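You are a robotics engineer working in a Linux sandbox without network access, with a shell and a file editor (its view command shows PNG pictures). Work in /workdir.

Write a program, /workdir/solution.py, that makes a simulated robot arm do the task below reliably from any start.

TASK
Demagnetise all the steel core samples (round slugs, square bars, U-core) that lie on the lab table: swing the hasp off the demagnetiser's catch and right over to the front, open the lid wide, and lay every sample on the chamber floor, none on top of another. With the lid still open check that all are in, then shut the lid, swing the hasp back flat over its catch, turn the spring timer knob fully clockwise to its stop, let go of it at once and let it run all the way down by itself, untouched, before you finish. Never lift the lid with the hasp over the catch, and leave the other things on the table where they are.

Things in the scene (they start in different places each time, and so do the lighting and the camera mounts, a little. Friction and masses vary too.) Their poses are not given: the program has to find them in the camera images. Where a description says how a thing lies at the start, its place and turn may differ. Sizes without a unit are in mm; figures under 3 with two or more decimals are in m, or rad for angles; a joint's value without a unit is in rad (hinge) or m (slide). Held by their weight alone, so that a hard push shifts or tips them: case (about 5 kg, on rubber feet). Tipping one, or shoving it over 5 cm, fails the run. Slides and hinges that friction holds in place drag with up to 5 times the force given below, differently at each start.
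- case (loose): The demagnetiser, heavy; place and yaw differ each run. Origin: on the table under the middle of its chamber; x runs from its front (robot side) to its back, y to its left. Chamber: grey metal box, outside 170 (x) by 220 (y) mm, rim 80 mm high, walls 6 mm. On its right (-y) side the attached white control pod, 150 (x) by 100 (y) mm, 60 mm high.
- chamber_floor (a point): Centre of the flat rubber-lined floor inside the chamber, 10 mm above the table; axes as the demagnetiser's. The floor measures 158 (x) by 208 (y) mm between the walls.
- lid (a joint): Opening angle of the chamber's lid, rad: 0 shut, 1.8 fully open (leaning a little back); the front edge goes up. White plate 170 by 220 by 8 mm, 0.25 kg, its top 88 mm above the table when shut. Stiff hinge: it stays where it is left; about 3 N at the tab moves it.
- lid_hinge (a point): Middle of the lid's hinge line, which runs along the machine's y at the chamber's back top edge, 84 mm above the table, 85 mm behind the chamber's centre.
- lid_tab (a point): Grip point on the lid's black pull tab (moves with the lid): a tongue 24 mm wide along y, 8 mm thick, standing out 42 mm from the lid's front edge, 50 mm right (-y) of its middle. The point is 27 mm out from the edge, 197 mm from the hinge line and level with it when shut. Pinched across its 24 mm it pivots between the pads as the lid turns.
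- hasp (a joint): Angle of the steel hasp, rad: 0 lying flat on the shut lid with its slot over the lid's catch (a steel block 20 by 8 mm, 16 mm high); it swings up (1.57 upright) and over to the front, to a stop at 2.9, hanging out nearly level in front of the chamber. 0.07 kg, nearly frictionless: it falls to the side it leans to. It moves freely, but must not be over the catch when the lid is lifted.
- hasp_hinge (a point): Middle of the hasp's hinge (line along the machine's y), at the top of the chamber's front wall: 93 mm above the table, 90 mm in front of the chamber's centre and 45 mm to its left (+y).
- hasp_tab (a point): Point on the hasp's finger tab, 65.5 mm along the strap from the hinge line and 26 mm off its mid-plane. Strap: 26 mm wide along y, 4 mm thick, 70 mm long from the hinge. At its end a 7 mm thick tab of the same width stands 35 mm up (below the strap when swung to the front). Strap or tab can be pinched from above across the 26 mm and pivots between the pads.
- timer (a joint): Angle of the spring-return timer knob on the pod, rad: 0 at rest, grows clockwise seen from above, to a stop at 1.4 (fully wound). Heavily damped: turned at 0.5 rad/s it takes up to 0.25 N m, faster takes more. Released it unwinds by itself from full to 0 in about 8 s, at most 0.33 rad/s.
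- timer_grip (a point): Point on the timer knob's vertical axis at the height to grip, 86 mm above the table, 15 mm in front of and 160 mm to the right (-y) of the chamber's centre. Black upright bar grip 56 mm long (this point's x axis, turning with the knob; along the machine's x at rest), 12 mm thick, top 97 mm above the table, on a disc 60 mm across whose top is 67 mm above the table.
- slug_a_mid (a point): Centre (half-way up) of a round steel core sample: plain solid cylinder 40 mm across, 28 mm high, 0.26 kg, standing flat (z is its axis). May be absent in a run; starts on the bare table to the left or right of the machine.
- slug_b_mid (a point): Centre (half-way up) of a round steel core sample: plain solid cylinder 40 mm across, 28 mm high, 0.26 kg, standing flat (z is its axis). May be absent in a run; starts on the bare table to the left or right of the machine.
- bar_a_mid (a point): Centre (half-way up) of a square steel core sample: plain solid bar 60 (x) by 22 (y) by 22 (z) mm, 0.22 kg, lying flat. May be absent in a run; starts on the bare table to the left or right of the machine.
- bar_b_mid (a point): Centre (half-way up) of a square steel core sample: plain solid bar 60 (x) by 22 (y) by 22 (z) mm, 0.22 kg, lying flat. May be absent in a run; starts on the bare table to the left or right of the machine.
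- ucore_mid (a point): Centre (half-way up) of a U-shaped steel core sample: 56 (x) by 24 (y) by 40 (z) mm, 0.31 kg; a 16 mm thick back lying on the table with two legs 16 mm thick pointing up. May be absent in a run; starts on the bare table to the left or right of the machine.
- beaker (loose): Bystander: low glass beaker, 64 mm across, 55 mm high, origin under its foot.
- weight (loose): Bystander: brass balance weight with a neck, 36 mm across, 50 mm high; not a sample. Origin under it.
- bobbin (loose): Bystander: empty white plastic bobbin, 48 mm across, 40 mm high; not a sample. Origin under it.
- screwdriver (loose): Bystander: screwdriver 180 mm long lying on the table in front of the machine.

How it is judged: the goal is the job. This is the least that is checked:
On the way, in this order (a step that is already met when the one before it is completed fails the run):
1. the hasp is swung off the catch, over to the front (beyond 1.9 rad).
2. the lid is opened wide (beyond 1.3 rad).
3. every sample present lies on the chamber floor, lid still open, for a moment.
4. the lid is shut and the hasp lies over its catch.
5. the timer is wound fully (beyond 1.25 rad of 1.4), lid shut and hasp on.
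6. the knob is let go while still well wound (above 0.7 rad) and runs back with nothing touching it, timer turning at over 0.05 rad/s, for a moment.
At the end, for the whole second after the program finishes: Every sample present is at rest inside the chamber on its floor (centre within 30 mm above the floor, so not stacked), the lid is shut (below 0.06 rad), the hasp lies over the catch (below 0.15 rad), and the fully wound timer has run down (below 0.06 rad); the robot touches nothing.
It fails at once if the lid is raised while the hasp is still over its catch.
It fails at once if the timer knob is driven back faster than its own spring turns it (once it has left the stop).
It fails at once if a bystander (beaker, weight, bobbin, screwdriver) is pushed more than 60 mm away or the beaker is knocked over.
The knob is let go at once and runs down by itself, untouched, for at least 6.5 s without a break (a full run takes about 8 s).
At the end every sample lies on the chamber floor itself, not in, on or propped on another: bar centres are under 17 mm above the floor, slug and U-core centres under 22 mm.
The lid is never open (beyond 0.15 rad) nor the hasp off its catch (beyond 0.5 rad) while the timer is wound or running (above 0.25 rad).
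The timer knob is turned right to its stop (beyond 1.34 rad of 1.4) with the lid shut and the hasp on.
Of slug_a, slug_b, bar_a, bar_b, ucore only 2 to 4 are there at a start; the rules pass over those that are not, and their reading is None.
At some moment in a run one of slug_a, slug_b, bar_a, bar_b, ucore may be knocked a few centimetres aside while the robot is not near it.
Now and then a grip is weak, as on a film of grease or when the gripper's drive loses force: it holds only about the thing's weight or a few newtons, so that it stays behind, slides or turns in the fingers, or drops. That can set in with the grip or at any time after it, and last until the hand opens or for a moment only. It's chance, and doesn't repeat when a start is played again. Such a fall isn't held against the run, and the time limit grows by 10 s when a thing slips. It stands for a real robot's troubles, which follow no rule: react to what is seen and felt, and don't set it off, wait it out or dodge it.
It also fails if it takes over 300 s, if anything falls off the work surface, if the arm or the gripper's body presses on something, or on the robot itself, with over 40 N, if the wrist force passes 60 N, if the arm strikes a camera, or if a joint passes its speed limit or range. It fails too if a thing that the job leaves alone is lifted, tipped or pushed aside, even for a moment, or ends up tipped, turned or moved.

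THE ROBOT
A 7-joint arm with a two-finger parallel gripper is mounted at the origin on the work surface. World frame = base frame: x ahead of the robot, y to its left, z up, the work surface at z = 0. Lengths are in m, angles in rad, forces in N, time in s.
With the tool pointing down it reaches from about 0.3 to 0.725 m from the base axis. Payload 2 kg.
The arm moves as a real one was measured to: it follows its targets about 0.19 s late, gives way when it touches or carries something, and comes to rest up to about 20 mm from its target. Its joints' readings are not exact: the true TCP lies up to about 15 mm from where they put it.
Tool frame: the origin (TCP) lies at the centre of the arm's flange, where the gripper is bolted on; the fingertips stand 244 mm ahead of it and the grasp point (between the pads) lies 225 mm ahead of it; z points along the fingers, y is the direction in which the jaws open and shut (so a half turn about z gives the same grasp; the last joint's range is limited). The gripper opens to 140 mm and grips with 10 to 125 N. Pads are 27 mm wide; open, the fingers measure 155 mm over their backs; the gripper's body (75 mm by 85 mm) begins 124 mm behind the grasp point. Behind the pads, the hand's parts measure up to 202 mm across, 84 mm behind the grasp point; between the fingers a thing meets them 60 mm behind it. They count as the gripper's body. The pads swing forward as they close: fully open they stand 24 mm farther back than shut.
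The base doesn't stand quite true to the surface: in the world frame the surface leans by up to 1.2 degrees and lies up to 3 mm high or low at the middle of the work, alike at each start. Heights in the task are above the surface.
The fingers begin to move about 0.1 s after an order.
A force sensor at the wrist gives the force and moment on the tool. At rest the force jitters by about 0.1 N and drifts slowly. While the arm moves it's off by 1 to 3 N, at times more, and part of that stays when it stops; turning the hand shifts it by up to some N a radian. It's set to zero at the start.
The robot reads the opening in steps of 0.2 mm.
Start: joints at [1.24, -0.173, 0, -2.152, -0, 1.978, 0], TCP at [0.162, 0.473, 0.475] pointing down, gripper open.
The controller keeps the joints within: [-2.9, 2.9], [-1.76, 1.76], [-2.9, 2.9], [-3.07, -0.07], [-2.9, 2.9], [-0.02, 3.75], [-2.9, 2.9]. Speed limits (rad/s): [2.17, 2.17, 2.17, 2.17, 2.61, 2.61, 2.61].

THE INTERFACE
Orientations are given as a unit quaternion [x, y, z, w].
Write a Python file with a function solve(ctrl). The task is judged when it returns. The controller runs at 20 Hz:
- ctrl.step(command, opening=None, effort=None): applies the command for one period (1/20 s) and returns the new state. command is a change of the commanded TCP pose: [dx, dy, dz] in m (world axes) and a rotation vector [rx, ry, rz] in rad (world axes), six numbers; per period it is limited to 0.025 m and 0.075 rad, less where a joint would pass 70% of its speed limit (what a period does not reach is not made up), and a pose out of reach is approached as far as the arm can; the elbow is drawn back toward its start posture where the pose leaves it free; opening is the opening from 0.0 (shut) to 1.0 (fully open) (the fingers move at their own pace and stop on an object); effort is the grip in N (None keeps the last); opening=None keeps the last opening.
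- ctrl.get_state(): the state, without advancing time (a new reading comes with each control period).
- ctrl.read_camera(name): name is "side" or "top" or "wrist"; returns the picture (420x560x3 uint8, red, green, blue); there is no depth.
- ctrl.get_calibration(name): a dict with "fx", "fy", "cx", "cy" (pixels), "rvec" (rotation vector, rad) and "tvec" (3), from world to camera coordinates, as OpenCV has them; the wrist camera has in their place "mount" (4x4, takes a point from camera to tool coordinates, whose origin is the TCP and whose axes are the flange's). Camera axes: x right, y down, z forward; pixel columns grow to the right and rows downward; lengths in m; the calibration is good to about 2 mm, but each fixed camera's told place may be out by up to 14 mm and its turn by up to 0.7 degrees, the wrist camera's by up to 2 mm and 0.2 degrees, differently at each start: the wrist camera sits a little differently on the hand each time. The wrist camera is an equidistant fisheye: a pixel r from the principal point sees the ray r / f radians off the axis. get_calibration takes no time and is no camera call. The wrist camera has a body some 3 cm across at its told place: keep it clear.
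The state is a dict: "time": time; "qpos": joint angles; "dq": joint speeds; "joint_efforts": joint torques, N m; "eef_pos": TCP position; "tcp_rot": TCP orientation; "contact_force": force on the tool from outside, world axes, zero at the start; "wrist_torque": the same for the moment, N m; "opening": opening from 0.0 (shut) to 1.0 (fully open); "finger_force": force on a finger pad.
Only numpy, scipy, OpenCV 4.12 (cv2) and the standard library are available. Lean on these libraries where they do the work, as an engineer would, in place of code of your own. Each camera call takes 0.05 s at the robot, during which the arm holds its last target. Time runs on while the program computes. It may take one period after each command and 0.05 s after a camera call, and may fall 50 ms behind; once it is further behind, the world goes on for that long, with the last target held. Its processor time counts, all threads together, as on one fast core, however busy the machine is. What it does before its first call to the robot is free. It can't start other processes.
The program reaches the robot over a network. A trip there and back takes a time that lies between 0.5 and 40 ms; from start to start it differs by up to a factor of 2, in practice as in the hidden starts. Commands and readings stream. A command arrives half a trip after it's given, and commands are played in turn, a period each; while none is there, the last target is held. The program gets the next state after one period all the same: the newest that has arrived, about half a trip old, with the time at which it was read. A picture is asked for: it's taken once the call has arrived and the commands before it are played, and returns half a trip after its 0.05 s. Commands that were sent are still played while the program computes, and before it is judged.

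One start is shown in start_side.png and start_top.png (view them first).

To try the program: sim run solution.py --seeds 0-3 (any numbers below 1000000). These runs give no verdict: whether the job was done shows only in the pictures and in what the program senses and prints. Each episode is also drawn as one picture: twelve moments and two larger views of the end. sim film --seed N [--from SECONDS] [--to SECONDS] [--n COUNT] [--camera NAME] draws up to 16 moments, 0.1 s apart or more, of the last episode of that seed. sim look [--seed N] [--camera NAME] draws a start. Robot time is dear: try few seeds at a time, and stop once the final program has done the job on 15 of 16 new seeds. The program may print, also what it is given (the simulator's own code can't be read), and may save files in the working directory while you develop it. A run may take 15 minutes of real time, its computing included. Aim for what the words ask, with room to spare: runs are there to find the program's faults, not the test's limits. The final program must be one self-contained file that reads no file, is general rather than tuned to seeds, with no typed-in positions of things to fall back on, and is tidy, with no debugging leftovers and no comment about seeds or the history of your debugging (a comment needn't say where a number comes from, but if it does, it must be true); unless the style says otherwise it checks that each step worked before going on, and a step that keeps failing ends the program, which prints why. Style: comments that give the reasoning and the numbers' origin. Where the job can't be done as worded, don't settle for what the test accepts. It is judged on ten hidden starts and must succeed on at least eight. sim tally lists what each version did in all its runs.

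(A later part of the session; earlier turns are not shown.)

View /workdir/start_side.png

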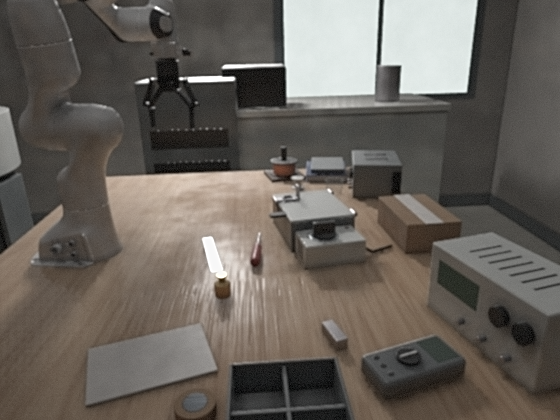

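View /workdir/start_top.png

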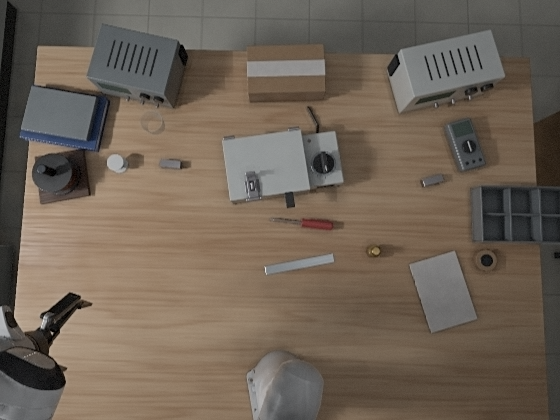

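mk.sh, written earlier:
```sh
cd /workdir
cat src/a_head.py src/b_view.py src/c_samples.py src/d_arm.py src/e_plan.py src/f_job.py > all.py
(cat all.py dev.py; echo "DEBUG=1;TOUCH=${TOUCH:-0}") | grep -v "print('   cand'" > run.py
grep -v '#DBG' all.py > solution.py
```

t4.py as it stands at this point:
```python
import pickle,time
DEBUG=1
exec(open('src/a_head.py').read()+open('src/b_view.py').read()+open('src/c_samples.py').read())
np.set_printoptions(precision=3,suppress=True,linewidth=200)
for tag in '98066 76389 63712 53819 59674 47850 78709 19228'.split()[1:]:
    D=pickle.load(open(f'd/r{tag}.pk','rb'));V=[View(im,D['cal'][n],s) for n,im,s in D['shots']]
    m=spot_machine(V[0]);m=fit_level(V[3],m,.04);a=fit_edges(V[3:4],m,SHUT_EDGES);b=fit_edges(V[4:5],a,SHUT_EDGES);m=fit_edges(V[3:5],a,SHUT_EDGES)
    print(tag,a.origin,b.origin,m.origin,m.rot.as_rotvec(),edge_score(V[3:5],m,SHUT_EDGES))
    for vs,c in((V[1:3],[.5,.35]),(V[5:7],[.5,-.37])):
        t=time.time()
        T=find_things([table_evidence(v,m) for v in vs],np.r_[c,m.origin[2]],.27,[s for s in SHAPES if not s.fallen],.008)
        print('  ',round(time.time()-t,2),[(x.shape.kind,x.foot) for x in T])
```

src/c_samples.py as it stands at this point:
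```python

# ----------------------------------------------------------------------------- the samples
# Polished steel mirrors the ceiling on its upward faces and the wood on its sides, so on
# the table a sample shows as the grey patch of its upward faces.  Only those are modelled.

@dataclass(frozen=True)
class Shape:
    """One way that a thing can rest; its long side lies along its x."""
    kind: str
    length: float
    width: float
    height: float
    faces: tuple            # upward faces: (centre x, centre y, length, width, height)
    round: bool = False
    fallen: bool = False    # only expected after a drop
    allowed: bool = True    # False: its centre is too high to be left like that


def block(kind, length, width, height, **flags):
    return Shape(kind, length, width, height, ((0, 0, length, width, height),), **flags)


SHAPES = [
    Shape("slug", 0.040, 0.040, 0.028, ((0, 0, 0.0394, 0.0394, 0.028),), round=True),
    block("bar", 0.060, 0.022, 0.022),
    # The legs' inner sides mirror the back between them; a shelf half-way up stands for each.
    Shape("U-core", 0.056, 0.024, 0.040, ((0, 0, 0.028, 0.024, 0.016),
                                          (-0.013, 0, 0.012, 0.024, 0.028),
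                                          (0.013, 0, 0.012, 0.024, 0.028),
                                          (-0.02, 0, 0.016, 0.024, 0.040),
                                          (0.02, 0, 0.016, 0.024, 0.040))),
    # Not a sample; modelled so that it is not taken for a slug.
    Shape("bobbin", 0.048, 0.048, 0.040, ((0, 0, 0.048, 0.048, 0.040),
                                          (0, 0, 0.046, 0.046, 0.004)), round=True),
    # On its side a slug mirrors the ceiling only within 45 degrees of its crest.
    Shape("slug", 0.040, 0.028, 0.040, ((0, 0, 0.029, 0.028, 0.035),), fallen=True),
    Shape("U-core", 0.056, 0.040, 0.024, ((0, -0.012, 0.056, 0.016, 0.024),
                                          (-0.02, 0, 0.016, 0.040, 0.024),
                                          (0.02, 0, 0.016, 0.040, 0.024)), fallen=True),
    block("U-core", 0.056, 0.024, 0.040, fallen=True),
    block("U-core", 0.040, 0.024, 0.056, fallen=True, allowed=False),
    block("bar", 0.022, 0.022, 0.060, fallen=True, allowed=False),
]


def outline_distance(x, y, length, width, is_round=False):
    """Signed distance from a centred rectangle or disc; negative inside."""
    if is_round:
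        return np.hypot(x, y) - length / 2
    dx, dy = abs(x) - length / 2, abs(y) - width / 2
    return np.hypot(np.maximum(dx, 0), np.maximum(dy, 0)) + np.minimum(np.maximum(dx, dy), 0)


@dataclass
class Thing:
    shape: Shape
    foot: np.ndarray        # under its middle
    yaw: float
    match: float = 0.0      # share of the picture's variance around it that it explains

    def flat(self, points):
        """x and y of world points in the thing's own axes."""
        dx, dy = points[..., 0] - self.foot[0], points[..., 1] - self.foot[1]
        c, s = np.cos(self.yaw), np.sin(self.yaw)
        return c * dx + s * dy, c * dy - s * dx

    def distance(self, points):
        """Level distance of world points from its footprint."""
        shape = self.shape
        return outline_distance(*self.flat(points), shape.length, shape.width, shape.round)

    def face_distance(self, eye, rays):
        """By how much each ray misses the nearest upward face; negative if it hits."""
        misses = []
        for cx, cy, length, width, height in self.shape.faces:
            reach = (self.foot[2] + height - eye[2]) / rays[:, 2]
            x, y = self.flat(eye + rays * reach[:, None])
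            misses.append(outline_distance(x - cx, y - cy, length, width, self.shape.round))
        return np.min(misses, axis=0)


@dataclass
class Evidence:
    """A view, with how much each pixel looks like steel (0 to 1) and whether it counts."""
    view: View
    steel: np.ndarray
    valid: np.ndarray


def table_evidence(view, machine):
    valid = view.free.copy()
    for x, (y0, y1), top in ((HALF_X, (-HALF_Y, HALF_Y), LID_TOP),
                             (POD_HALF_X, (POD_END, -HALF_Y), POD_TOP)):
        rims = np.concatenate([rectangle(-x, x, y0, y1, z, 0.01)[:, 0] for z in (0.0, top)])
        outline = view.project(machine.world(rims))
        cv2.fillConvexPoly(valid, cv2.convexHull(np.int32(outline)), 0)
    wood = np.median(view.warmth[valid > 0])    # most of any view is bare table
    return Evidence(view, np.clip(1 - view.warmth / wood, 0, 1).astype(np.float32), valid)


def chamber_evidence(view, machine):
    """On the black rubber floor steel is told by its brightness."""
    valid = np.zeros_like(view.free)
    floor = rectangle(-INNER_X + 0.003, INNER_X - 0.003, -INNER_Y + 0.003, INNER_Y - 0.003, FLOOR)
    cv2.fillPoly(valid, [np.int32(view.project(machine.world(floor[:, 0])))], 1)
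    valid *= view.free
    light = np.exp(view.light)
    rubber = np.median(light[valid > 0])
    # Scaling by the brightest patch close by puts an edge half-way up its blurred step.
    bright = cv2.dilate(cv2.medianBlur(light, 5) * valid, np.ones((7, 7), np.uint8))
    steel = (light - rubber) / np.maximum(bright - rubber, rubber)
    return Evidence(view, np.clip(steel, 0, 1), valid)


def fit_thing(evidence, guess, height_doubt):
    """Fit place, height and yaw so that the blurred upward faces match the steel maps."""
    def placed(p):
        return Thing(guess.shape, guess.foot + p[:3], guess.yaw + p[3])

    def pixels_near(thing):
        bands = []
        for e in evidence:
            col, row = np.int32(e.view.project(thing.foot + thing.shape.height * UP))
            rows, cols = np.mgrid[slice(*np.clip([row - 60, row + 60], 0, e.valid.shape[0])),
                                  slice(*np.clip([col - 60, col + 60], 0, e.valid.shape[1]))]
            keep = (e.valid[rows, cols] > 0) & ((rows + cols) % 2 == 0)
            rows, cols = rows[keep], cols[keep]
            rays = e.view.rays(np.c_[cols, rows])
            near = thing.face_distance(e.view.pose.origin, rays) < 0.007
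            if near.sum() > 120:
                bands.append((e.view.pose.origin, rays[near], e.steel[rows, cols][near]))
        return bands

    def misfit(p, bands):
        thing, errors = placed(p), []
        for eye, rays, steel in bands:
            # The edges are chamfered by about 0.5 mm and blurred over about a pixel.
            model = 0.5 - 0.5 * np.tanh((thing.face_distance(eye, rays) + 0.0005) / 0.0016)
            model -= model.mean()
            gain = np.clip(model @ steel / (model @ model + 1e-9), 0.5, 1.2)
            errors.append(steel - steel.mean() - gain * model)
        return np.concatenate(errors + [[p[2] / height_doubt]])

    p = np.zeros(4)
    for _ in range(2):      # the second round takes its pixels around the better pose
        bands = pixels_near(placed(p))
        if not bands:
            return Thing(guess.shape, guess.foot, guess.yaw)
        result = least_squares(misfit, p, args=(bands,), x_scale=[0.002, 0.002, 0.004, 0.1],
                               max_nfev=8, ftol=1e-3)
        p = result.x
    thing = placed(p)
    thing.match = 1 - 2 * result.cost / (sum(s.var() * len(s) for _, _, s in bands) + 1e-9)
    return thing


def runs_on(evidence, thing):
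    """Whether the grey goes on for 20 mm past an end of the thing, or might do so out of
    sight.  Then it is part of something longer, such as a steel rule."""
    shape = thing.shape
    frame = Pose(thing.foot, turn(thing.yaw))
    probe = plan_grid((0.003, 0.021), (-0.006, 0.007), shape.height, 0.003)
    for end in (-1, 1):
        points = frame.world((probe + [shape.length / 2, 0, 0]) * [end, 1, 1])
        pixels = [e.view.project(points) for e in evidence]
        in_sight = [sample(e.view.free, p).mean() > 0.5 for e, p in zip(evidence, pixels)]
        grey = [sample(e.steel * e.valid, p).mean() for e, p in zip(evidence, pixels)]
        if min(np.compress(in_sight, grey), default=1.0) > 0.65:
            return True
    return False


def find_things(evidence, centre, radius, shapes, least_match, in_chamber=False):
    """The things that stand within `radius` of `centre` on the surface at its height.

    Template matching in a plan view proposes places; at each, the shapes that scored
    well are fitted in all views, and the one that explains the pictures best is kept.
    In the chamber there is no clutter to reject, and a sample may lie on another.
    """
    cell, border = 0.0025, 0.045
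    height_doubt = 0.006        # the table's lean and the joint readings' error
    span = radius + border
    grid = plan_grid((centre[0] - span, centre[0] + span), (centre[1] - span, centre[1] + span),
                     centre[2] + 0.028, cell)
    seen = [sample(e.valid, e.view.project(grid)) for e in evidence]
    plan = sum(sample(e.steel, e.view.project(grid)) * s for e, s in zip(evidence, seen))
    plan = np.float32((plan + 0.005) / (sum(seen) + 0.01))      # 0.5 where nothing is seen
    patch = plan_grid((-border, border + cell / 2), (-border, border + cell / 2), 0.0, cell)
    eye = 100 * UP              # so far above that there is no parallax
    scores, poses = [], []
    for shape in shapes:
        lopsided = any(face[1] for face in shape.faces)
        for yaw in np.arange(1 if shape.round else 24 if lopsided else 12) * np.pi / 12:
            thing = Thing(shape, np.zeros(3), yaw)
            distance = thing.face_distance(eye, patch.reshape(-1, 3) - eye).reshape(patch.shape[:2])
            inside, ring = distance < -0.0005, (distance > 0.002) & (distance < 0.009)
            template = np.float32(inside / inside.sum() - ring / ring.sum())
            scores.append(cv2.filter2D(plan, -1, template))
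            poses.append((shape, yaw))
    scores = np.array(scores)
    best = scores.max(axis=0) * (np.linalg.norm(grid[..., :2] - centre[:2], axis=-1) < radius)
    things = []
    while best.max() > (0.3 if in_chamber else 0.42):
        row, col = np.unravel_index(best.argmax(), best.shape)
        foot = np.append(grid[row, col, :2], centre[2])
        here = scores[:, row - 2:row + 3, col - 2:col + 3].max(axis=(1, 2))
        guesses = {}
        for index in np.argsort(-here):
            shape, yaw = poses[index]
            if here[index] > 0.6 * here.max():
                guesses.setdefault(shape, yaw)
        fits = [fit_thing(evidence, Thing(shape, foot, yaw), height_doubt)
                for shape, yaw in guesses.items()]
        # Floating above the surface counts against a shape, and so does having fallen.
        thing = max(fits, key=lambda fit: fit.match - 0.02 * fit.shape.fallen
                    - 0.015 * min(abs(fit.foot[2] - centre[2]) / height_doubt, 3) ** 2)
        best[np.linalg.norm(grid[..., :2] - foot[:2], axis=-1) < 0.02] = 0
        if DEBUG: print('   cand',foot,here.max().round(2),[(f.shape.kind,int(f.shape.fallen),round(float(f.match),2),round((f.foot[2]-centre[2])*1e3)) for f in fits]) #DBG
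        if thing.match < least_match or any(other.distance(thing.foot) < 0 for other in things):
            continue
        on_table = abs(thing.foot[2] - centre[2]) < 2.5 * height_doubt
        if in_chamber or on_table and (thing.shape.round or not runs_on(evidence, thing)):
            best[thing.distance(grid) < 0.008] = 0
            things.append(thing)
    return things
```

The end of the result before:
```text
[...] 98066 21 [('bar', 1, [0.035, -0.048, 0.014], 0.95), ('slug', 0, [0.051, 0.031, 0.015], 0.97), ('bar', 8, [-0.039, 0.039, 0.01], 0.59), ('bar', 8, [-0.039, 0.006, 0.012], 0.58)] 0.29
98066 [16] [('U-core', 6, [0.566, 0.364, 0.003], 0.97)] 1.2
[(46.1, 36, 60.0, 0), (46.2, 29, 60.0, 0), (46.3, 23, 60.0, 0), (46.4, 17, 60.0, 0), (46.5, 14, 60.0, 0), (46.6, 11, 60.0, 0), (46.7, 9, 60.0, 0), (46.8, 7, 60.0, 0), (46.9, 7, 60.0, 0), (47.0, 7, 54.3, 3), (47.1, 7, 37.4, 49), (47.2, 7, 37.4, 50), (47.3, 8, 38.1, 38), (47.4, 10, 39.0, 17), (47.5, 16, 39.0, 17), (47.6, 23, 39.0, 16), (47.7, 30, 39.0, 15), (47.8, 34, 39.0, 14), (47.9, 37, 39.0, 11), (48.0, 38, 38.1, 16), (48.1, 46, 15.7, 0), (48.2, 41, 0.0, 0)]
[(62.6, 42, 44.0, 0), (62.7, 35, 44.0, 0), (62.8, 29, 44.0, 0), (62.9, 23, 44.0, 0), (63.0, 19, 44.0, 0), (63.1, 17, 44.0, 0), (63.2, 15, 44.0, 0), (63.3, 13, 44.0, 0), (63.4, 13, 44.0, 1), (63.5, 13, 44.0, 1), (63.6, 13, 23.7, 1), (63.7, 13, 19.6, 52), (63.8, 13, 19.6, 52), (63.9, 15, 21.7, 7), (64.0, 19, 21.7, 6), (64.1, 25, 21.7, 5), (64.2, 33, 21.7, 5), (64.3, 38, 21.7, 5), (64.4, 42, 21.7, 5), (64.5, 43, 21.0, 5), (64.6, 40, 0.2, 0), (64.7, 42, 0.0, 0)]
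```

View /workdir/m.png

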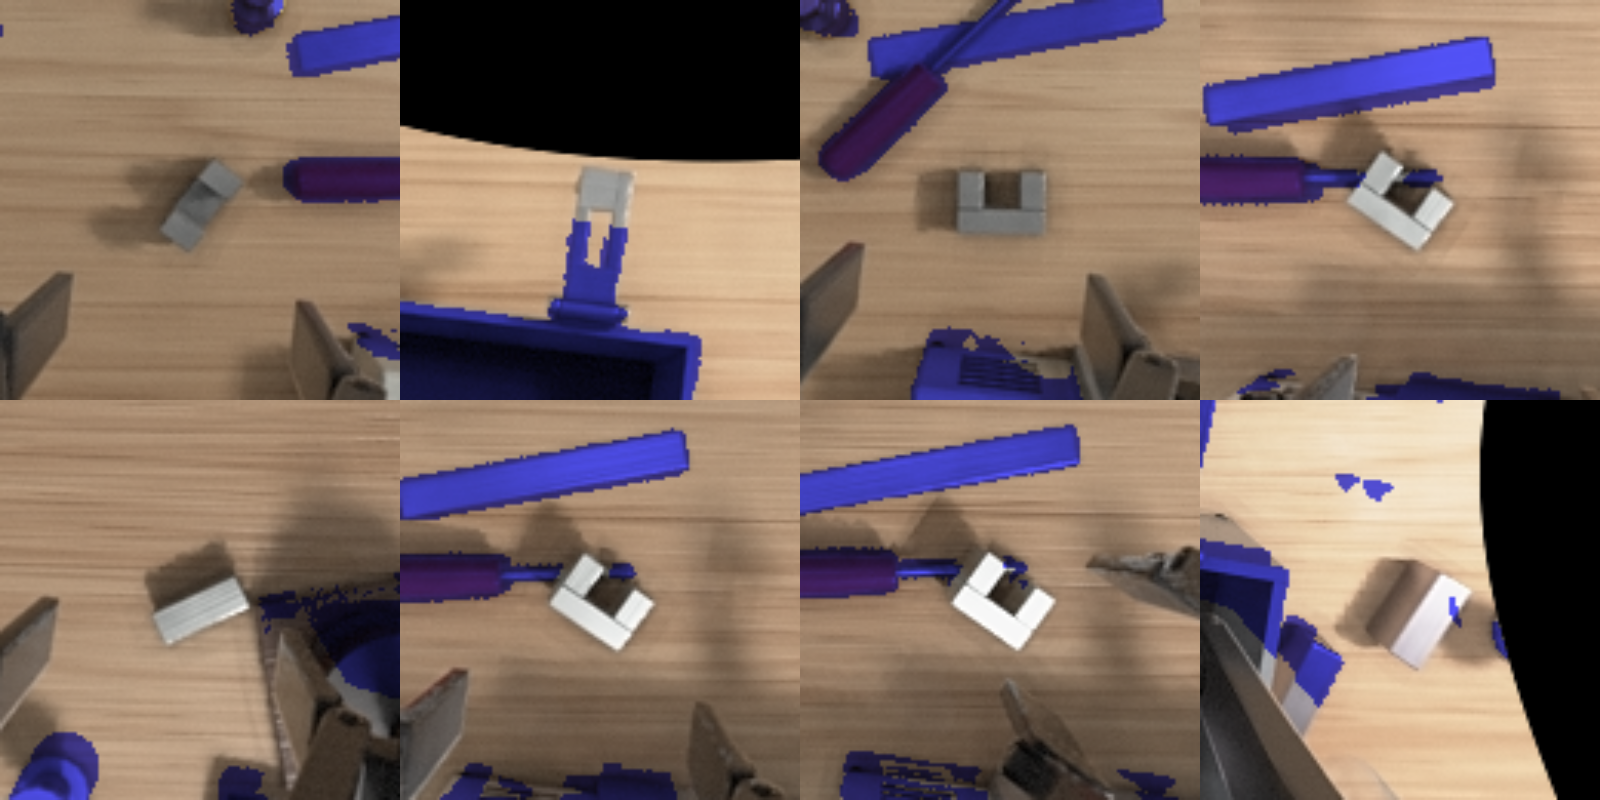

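```bash
cd /workdir; cat > chv.py <<'E'
import pickle,glob
DEBUG=0
exec(open('all.py').read())
np.set_printoptions(precision=3,suppress=True,linewidth=200)
def chamber_views(last_only=True):
  for fn in sorted(glob.glob('d/r*.pk')):
    D=pickle.load(open(fn,'rb'));S=D['shots']
    if len(S)<15: continue
    V=lambda i:View(S[i][1],D['cal'][S[i][0]],S[i][2])
    m=spot_machine(V(0));m=fit_level(V(3),m,.04);a=fit_edges([V(3)],m,SHUT_EDGES);m=fit_edges([V(3),V(4)],a,SHUT_EDGES)
    I=[i for i,(n,im,s) in enumerate(S) if i>6 and np.linalg.norm(m.local(s['eef_pos'])-[.045,0,.434])<.03 and s['opening']>.9]
    for i in (I[-1:] if last_only else I): yield fn,i,V(i),m
E
cat > t11.py <<'E'
exec(open('chv.py').read())
out=[]
for fn,i,v,m in chamber_views():
    e=chamber_evidence(v,m);L=np.exp(v.light)
    rim=np.median(sample(L,v.project(m.world(along((.082,-.107,.08),(-.082,-.107,.08),(-.082,.107,.08),(.082,.107,.08))[:,0]))))
    T=find_things([e],m.world([0,0,FLOOR]),.11,SHAPES[:3]+SHAPES[4:6],.45,True)
    print(fn,i,'floor',np.percentile(L[e.valid>0],[5,25,50,70]).round(),'rim',round(rim),[(t.shape.kind,round(float(t.match),2),int(np.median(sample(L,v.project(t.foot+t.shape.height*UP+turn(t.yaw).apply([[.016,0,0],[-.016,0,0]])))))) for t in T])
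    out.append(np.hstack([v.image[80:250,180:390,::-1],np.uint8(np.dstack([(e.steel*e.valid)[80:250,180:390]]*3)*255)]))
while len(out)%4: out.append(out[0]*0)
cv2.imwrite('m.png',np.vstack([np.hstack(out[i:i+4]) for i in range(0,len(out),4)]))
E
python3 t11.py
```

View /workdir/m.png

```text
d/r19228.pk 24 floor [101. 163. 166. 168.] rim 166 []
d/r47850.pk 29 floor [111. 177. 190. 194.] rim 184 []
d/r53819.pk 32 floor [103. 161. 164. 166.] rim 165 []
d/r63712.pk 24 floor [100. 155. 166. 169.] rim 164 []
d/r66157.pk 28 floor [ 95. 159. 162. 163.] rim 164 []
d/r78709.pk 28 floor [ 96. 184. 189. 192.] rim 190 []
d/r79424.pk 70 floor [27. 36. 59. 70.] rim 166 [('bar', 0.98, 158), ('slug', 0.81, 58)]
d/r80212.pk 38 floor [ 99. 161. 164. 167.] rim 163 []
d/r81877.pk 42 floor [23. 32. 39. 65.] rim 176 [('U-core', 0.96, 151), ('bar', 0.95, 124), ('bar', 0.93, 145), ('slug', 0.51, 69)]
d/r98066.pk 32 floor [ 99. 155. 158. 160.] rim 157 []
```

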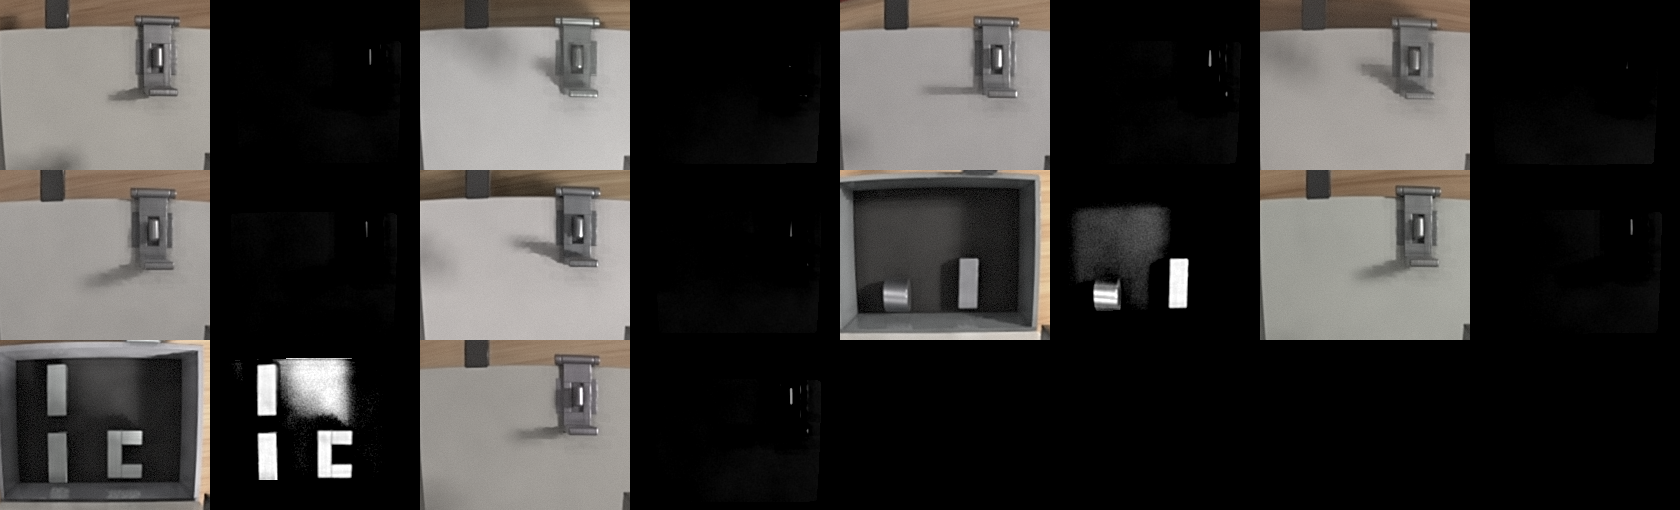

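```bash
cd /workdir; sed -i "s/ and s\['opening'\]>.9\]/ and s['opening']>.9 and im[150:190,230:330].mean()<110]/" chv.py; python3 t11.py
```

View /workdir/m.png

```text
d/r19228.pk 22 floor [26. 36. 64. 69.] rim 169 [('bar', 0.98, 176), ('slug', 0.97, 145)]
d/r47850.pk 26 floor [43. 50. 60. 70.] rim 177 [('bar', 0.97, 120), ('slug', 0.97, 141), ('bar', 0.95, 158), ('U-core', 0.87, 187)]
d/r53819.pk 30 floor [26. 38. 50. 64.] rim 162 [('slug', 0.98, 189), ('slug', 0.95, 185), ('bar', 0.91, 165), ('U-core', 0.82, 171)]
d/r63712.pk 22 floor [50. 55. 62. 80.] rim 178 [('slug', 0.94, 142), ('U-core', 0.76, 187)]
d/r66157.pk 26 floor [27. 37. 46. 62.] rim 164 [('slug', 0.97, 152), ('slug', 0.94, 165), ('bar', 0.93, 183), ('U-core', 0.85, 155)]
d/r78709.pk 26 floor [27. 37. 50. 75.] rim 184 [('slug', 0.92, 152), ('bar', 0.93, 187), ('slug', 0.94, 149), ('bar', 0.87, 187)]
d/r79424.pk 70 floor [27. 36. 59. 70.] rim 166 [('bar', 0.98, 158), ('slug', 0.81, 58)]
d/r80212.pk 34 floor [23. 33. 52. 66.] rim 163 [('slug', 0.97, 156), ('U-core', 0.94, 163), ('bar', 0.95, 146)]
d/r81877.pk 42 floor [23. 32. 39. 65.] rim 176 [('U-core', 0.96, 151), ('bar', 0.95, 124), ('bar', 0.93, 145), ('slug', 0.51, 69)]
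d/r98066.pk 30 floor [40. 45. 55. 68.] rim 177 [('bar', 0.93, 170), ('bar', 0.95, 157), ('slug', 0.96, 147), ('U-core', 0.75, 172)]
```

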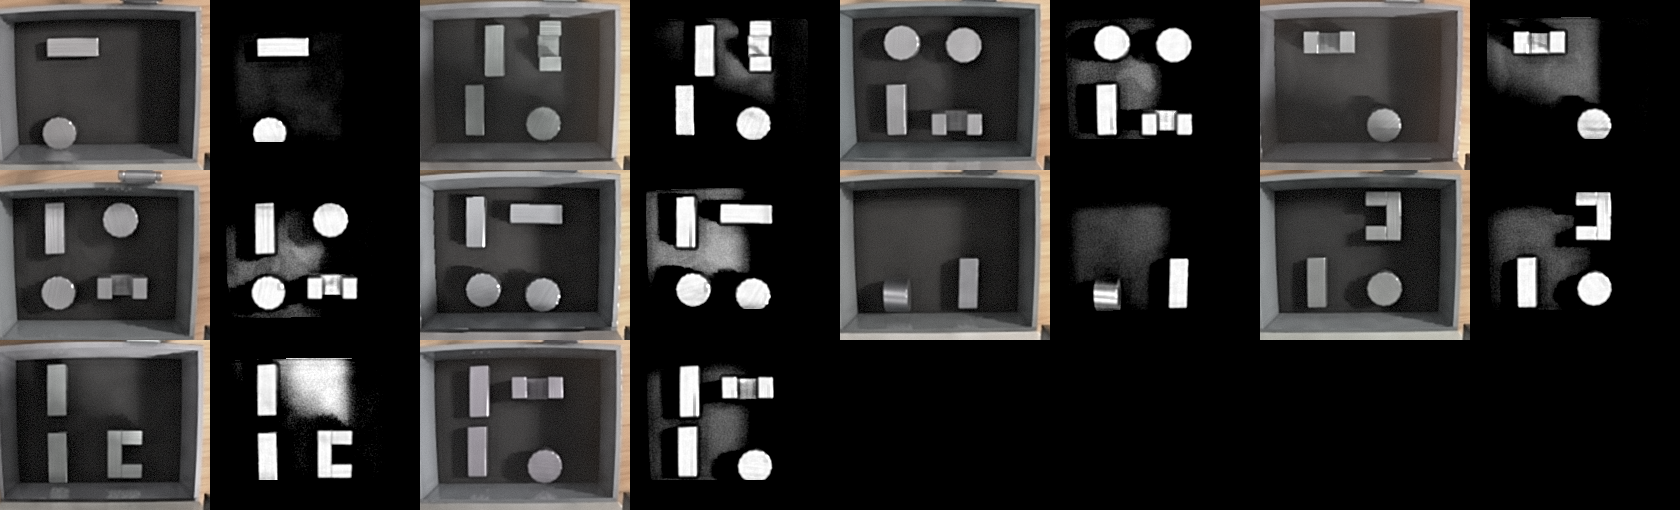

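```bash
cd /workdir; python3 - <<'E'
def sub(s,a,b):
    assert a in s,a
    return s.replace(a,b)
s=open('src/c_samples.py').read()
a=s.index("def table_evidence"); b=s.index("def fit_thing")
s=s[:a]+'''def table_evidence(view, machine):
    valid = view.free.copy()
    # The chamber, the pod and the hasp that hangs out in front are grey too.
    for outline, heights in (((-HALF_X, HALF_X, -HALF_Y, HALF_Y), (0.0, LID_TOP)),
                             ((-POD_HALF_X, POD_HALF_X, POD_END, -HALF_Y), (0.0, POD_TOP)),
                             ((-0.168, -HALF_X, 0.030, 0.060), (0.075, 0.112))):
        rims = np.concatenate([rectangle(*outline, z, 0.01)[:, 0] for z in heights])
        pixels = view.project(machine.world(rims))
        cv2.fillConvexPoly(valid, cv2.convexHull(np.int32(pixels)), 0)
    wood = np.median(view.warmth[valid > 0])    # most of any view is bare table
    return Evidence(view, np.clip(1 - view.warmth / wood, 0, 1).astype(np.float32), valid)


def chamber_evidence(view, machine):
    """On the black rubber floor steel is told by its brightness.  Measured against the
    chamber's rim, well-lit rubber is 0.4 as bright and steel 0.7 or more."""
    def outline(margin, z):
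        x, y = INNER_X + margin, INNER_Y + margin
        return view.project(machine.world(rectangle(-x, x, -y, y, z)[:, 0]))

    valid = cv2.fillPoly(np.zeros_like(view.free), [np.int32(outline(-0.003, FLOOR))], 1) * view.free
    light = np.exp(view.light)
    rim = outline(0.003, RIM)
    light /= np.median(sample(light, rim)[sample(view.free, rim) > 0.99])
    # Scaling by the brightest patch close by puts an edge half-way up its blurred step.
    bright = cv2.dilate(cv2.medianBlur(light, 5) * valid, np.ones((7, 7), np.uint8))
    return Evidence(view, np.clip((light - 0.38) / np.maximum(bright - 0.38, 0.22), 0, 1), valid)


'''+s[b:]
s=sub(s,'''    block("bar", 0.022, 0.022, 0.060, fallen=True, allowed=False),
''','')
open('src/c_samples.py','w').write(s)
E
bash mk.sh; cat > t12.py <<'E'
exec(open('chv.py').read())
for fn,i,v,m in chamber_views(False):
    e=chamber_evidence(v,m)
    T=find_things([e],m.world([0,0,FLOOR]),.11,[s for s in SHAPES if s.kind!='bobbin'],.3,True)
    print(fn,i,[(SHAPES.index(t.shape),round(float(t.match),2),round(m.local(t.foot)[2]*1e3-10)) for t in T])
E
python3 t12.py
```

```text
d/r19228.pk 7 []
d/r19228.pk 13 [(0, 0.97, 2)]
d/r19228.pk 17 [(1, 0.98, 3), (0, 0.97, 2)]
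d/r19228.pk 22 [(1, 0.97, 2), (0, 0.97, 2)]
d/r47850.pk 7 []
d/r47850.pk 12 [(0, 0.97, 5)]
d/r47850.pk 15 [(1, 0.97, 3), (0, 0.97, 5)]
d/r47850.pk 18 [(1, 0.97, 3), (0, 0.96, 5), (1, 0.88, 2), (6, 0.31, -1)]
d/r47850.pk 21 [(1, 0.97, 2), (0, 0.96, 5), (1, 0.89, 2), (2, 0.82, 4)]
d/r47850.pk 26 [(1, 0.97, 3), (0, 0.97, 5), (1, 0.9, 2), (2, 0.8, 4)]
d/r53819.pk 7 []
d/r53819.pk 13 [(2, 0.83, 5)]
d/r53819.pk 17 [(0, 0.97, 5), (2, 0.82, 6)]
d/r53819.pk 21 [(0, 0.97, 5), (0, 0.97, 6), (2, 0.81, 5)]
d/r53819.pk 25 [(0, 0.98, 5), (0, 0.97, 7), (6, 0.94, 3), (2, 0.81, 6)]
d/r53819.pk 30 [(0, 0.98, 5), (0, 0.97, 7), (6, 0.94, 3), (2, 0.81, 6)]
d/r63712.pk 7 []
d/r63712.pk 13 [(0, 0.94, 5), (2, 0.31, 5)]
d/r63712.pk 17 [(0, 0.94, 5), (2, 0.62, 3)]
d/r63712.pk 22 [(0, 0.94, 4), (2, 0.63, 4)]
d/r66157.pk 7 []
d/r66157.pk 12 [(0, 0.97, 5)]
d/r66157.pk 15 [(0, 0.97, 5), (1, 0.95, 4)]
d/r66157.pk 18 [(0, 0.97, 5), (0, 0.96, 5), (1, 0.96, 3)]
d/r66157.pk 21 [(0, 0.96, 5), (0, 0.97, 5), (1, 0.95, 3), (2, 0.83, 5)]
d/r66157.pk 26 [(0, 0.96, 5), (0, 0.97, 5), (1, 0.95, 3), (2, 0.83, 5)]
d/r78709.pk 7 []
d/r78709.pk 12 [(0, 0.95, 3)]
d/r78709.pk 15 [(0, 0.95, 4), (0, 0.94, 4)]
d/r78709.pk 18 [(0, 0.95, 5), (1, 0.97, 2), (0, 0.94, 3)]
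d/r78709.pk 21 [(0, 0.95, 5), (1, 0.97, 3), (1, 0.95, 2), (0, 0.94, 4)]
d/r78709.pk 26 [(0, 0.95, 4), (1, 0.97, 2), (1, 0.94, 2), (0, 0.93, 3)]
d/r79424.pk 9 []
d/r79424.pk 14 []
d/r79424.pk 17 []
d/r79424.pk 20 [(1, 0.98, 2)]
d/r79424.pk 25 [(1, 0.98, 2)]
d/r79424.pk 28 [(1, 0.98, 2), (4, 0.78, -1)]
d/r79424.pk 31 [(1, 0.98, 2), (4, 0.78, -1)]
d/r79424.pk 34 [(1, 0.97, 2), (4, 0.78, -1)]
d/r79424.pk 37 [(1, 0.98, 1), (4, 0.78, -1)]
d/r79424.pk 42 [(1, 0.98, 1), (4, 0.78, -1)]
d/r79424.pk 45 [(1, 0.98, 2), (4, 0.78, -1)]
d/r79424.pk 48 [(1, 0.98, 1), (4, 0.78, -1)]
d/r79424.pk 51 [(1, 0.98, 2), (4, 0.78, -1)]
d/r79424.pk 56 [(1, 0.98, 2), (4, 0.77, 0)]
d/r79424.pk 59 [(1, 0.98, 2), (4, 0.78, -1)]
d/r79424.pk 62 [(1, 0.97, 2), (4, 0.78, -1)]
d/r79424.pk 65 [(1, 0.98, 2), (4, 0.78, -1)]
d/r79424.pk 70 [(1, 0.98, 2), (4, 0.77, -1)]
d/r80212.pk 7 []
d/r80212.pk 14 [(0, 0.97, 5)]
d/r80212.pk 17 [(0, 0.97, 5)]
d/r80212.pk 21 [(0, 0.97, 5), (1, 0.97, 3)]
d/r80212.pk 26 [(0, 0.97, 5), (1, 0.97, 3)]
d/r80212.pk 29 [(0, 0.97, 5), (1, 0.96, 3), (5, 0.95, 2)]
d/r80212.pk 34 [(0, 0.97, 5), (1, 0.97, 3), (5, 0.94, 3)]
d/r81877.pk 7 []
d/r81877.pk 12 []
d/r81877.pk 18 [(1, 0.96, 2)]
d/r81877.pk 21 [(1, 0.97, 4), (1, 0.95, 2)]
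d/r81877.pk 26 [(1, 0.97, 4), (1, 0.96, 1)]
d/r81877.pk 31 [(1, 0.97, 3), (5, 0.95, 3), (1, 0.95, 3)]
d/r81877.pk 42 [(1, 0.97, 4), (5, 0.96, 4), (1, 0.96, 2)]
d/r98066.pk 7 []
d/r98066.pk 13 [(0, 0.97, 3)]
d/r98066.pk 17 [(0, 0.97, 4), (2, 0.74, 6)]
d/r98066.pk 21 [(1, 0.96, 4), (0, 0.97, 4), (2, 0.74, 6)]
d/r98066.pk 25 [(1, 0.94, 5), (1, 0.96, 4), (0, 0.97, 4), (2, 0.72, 7)]
d/r98066.pk 30 [(1, 0.94, 4), (1, 0.96, 4), (0, 0.97, 4), (2, 0.74, 7)]
```

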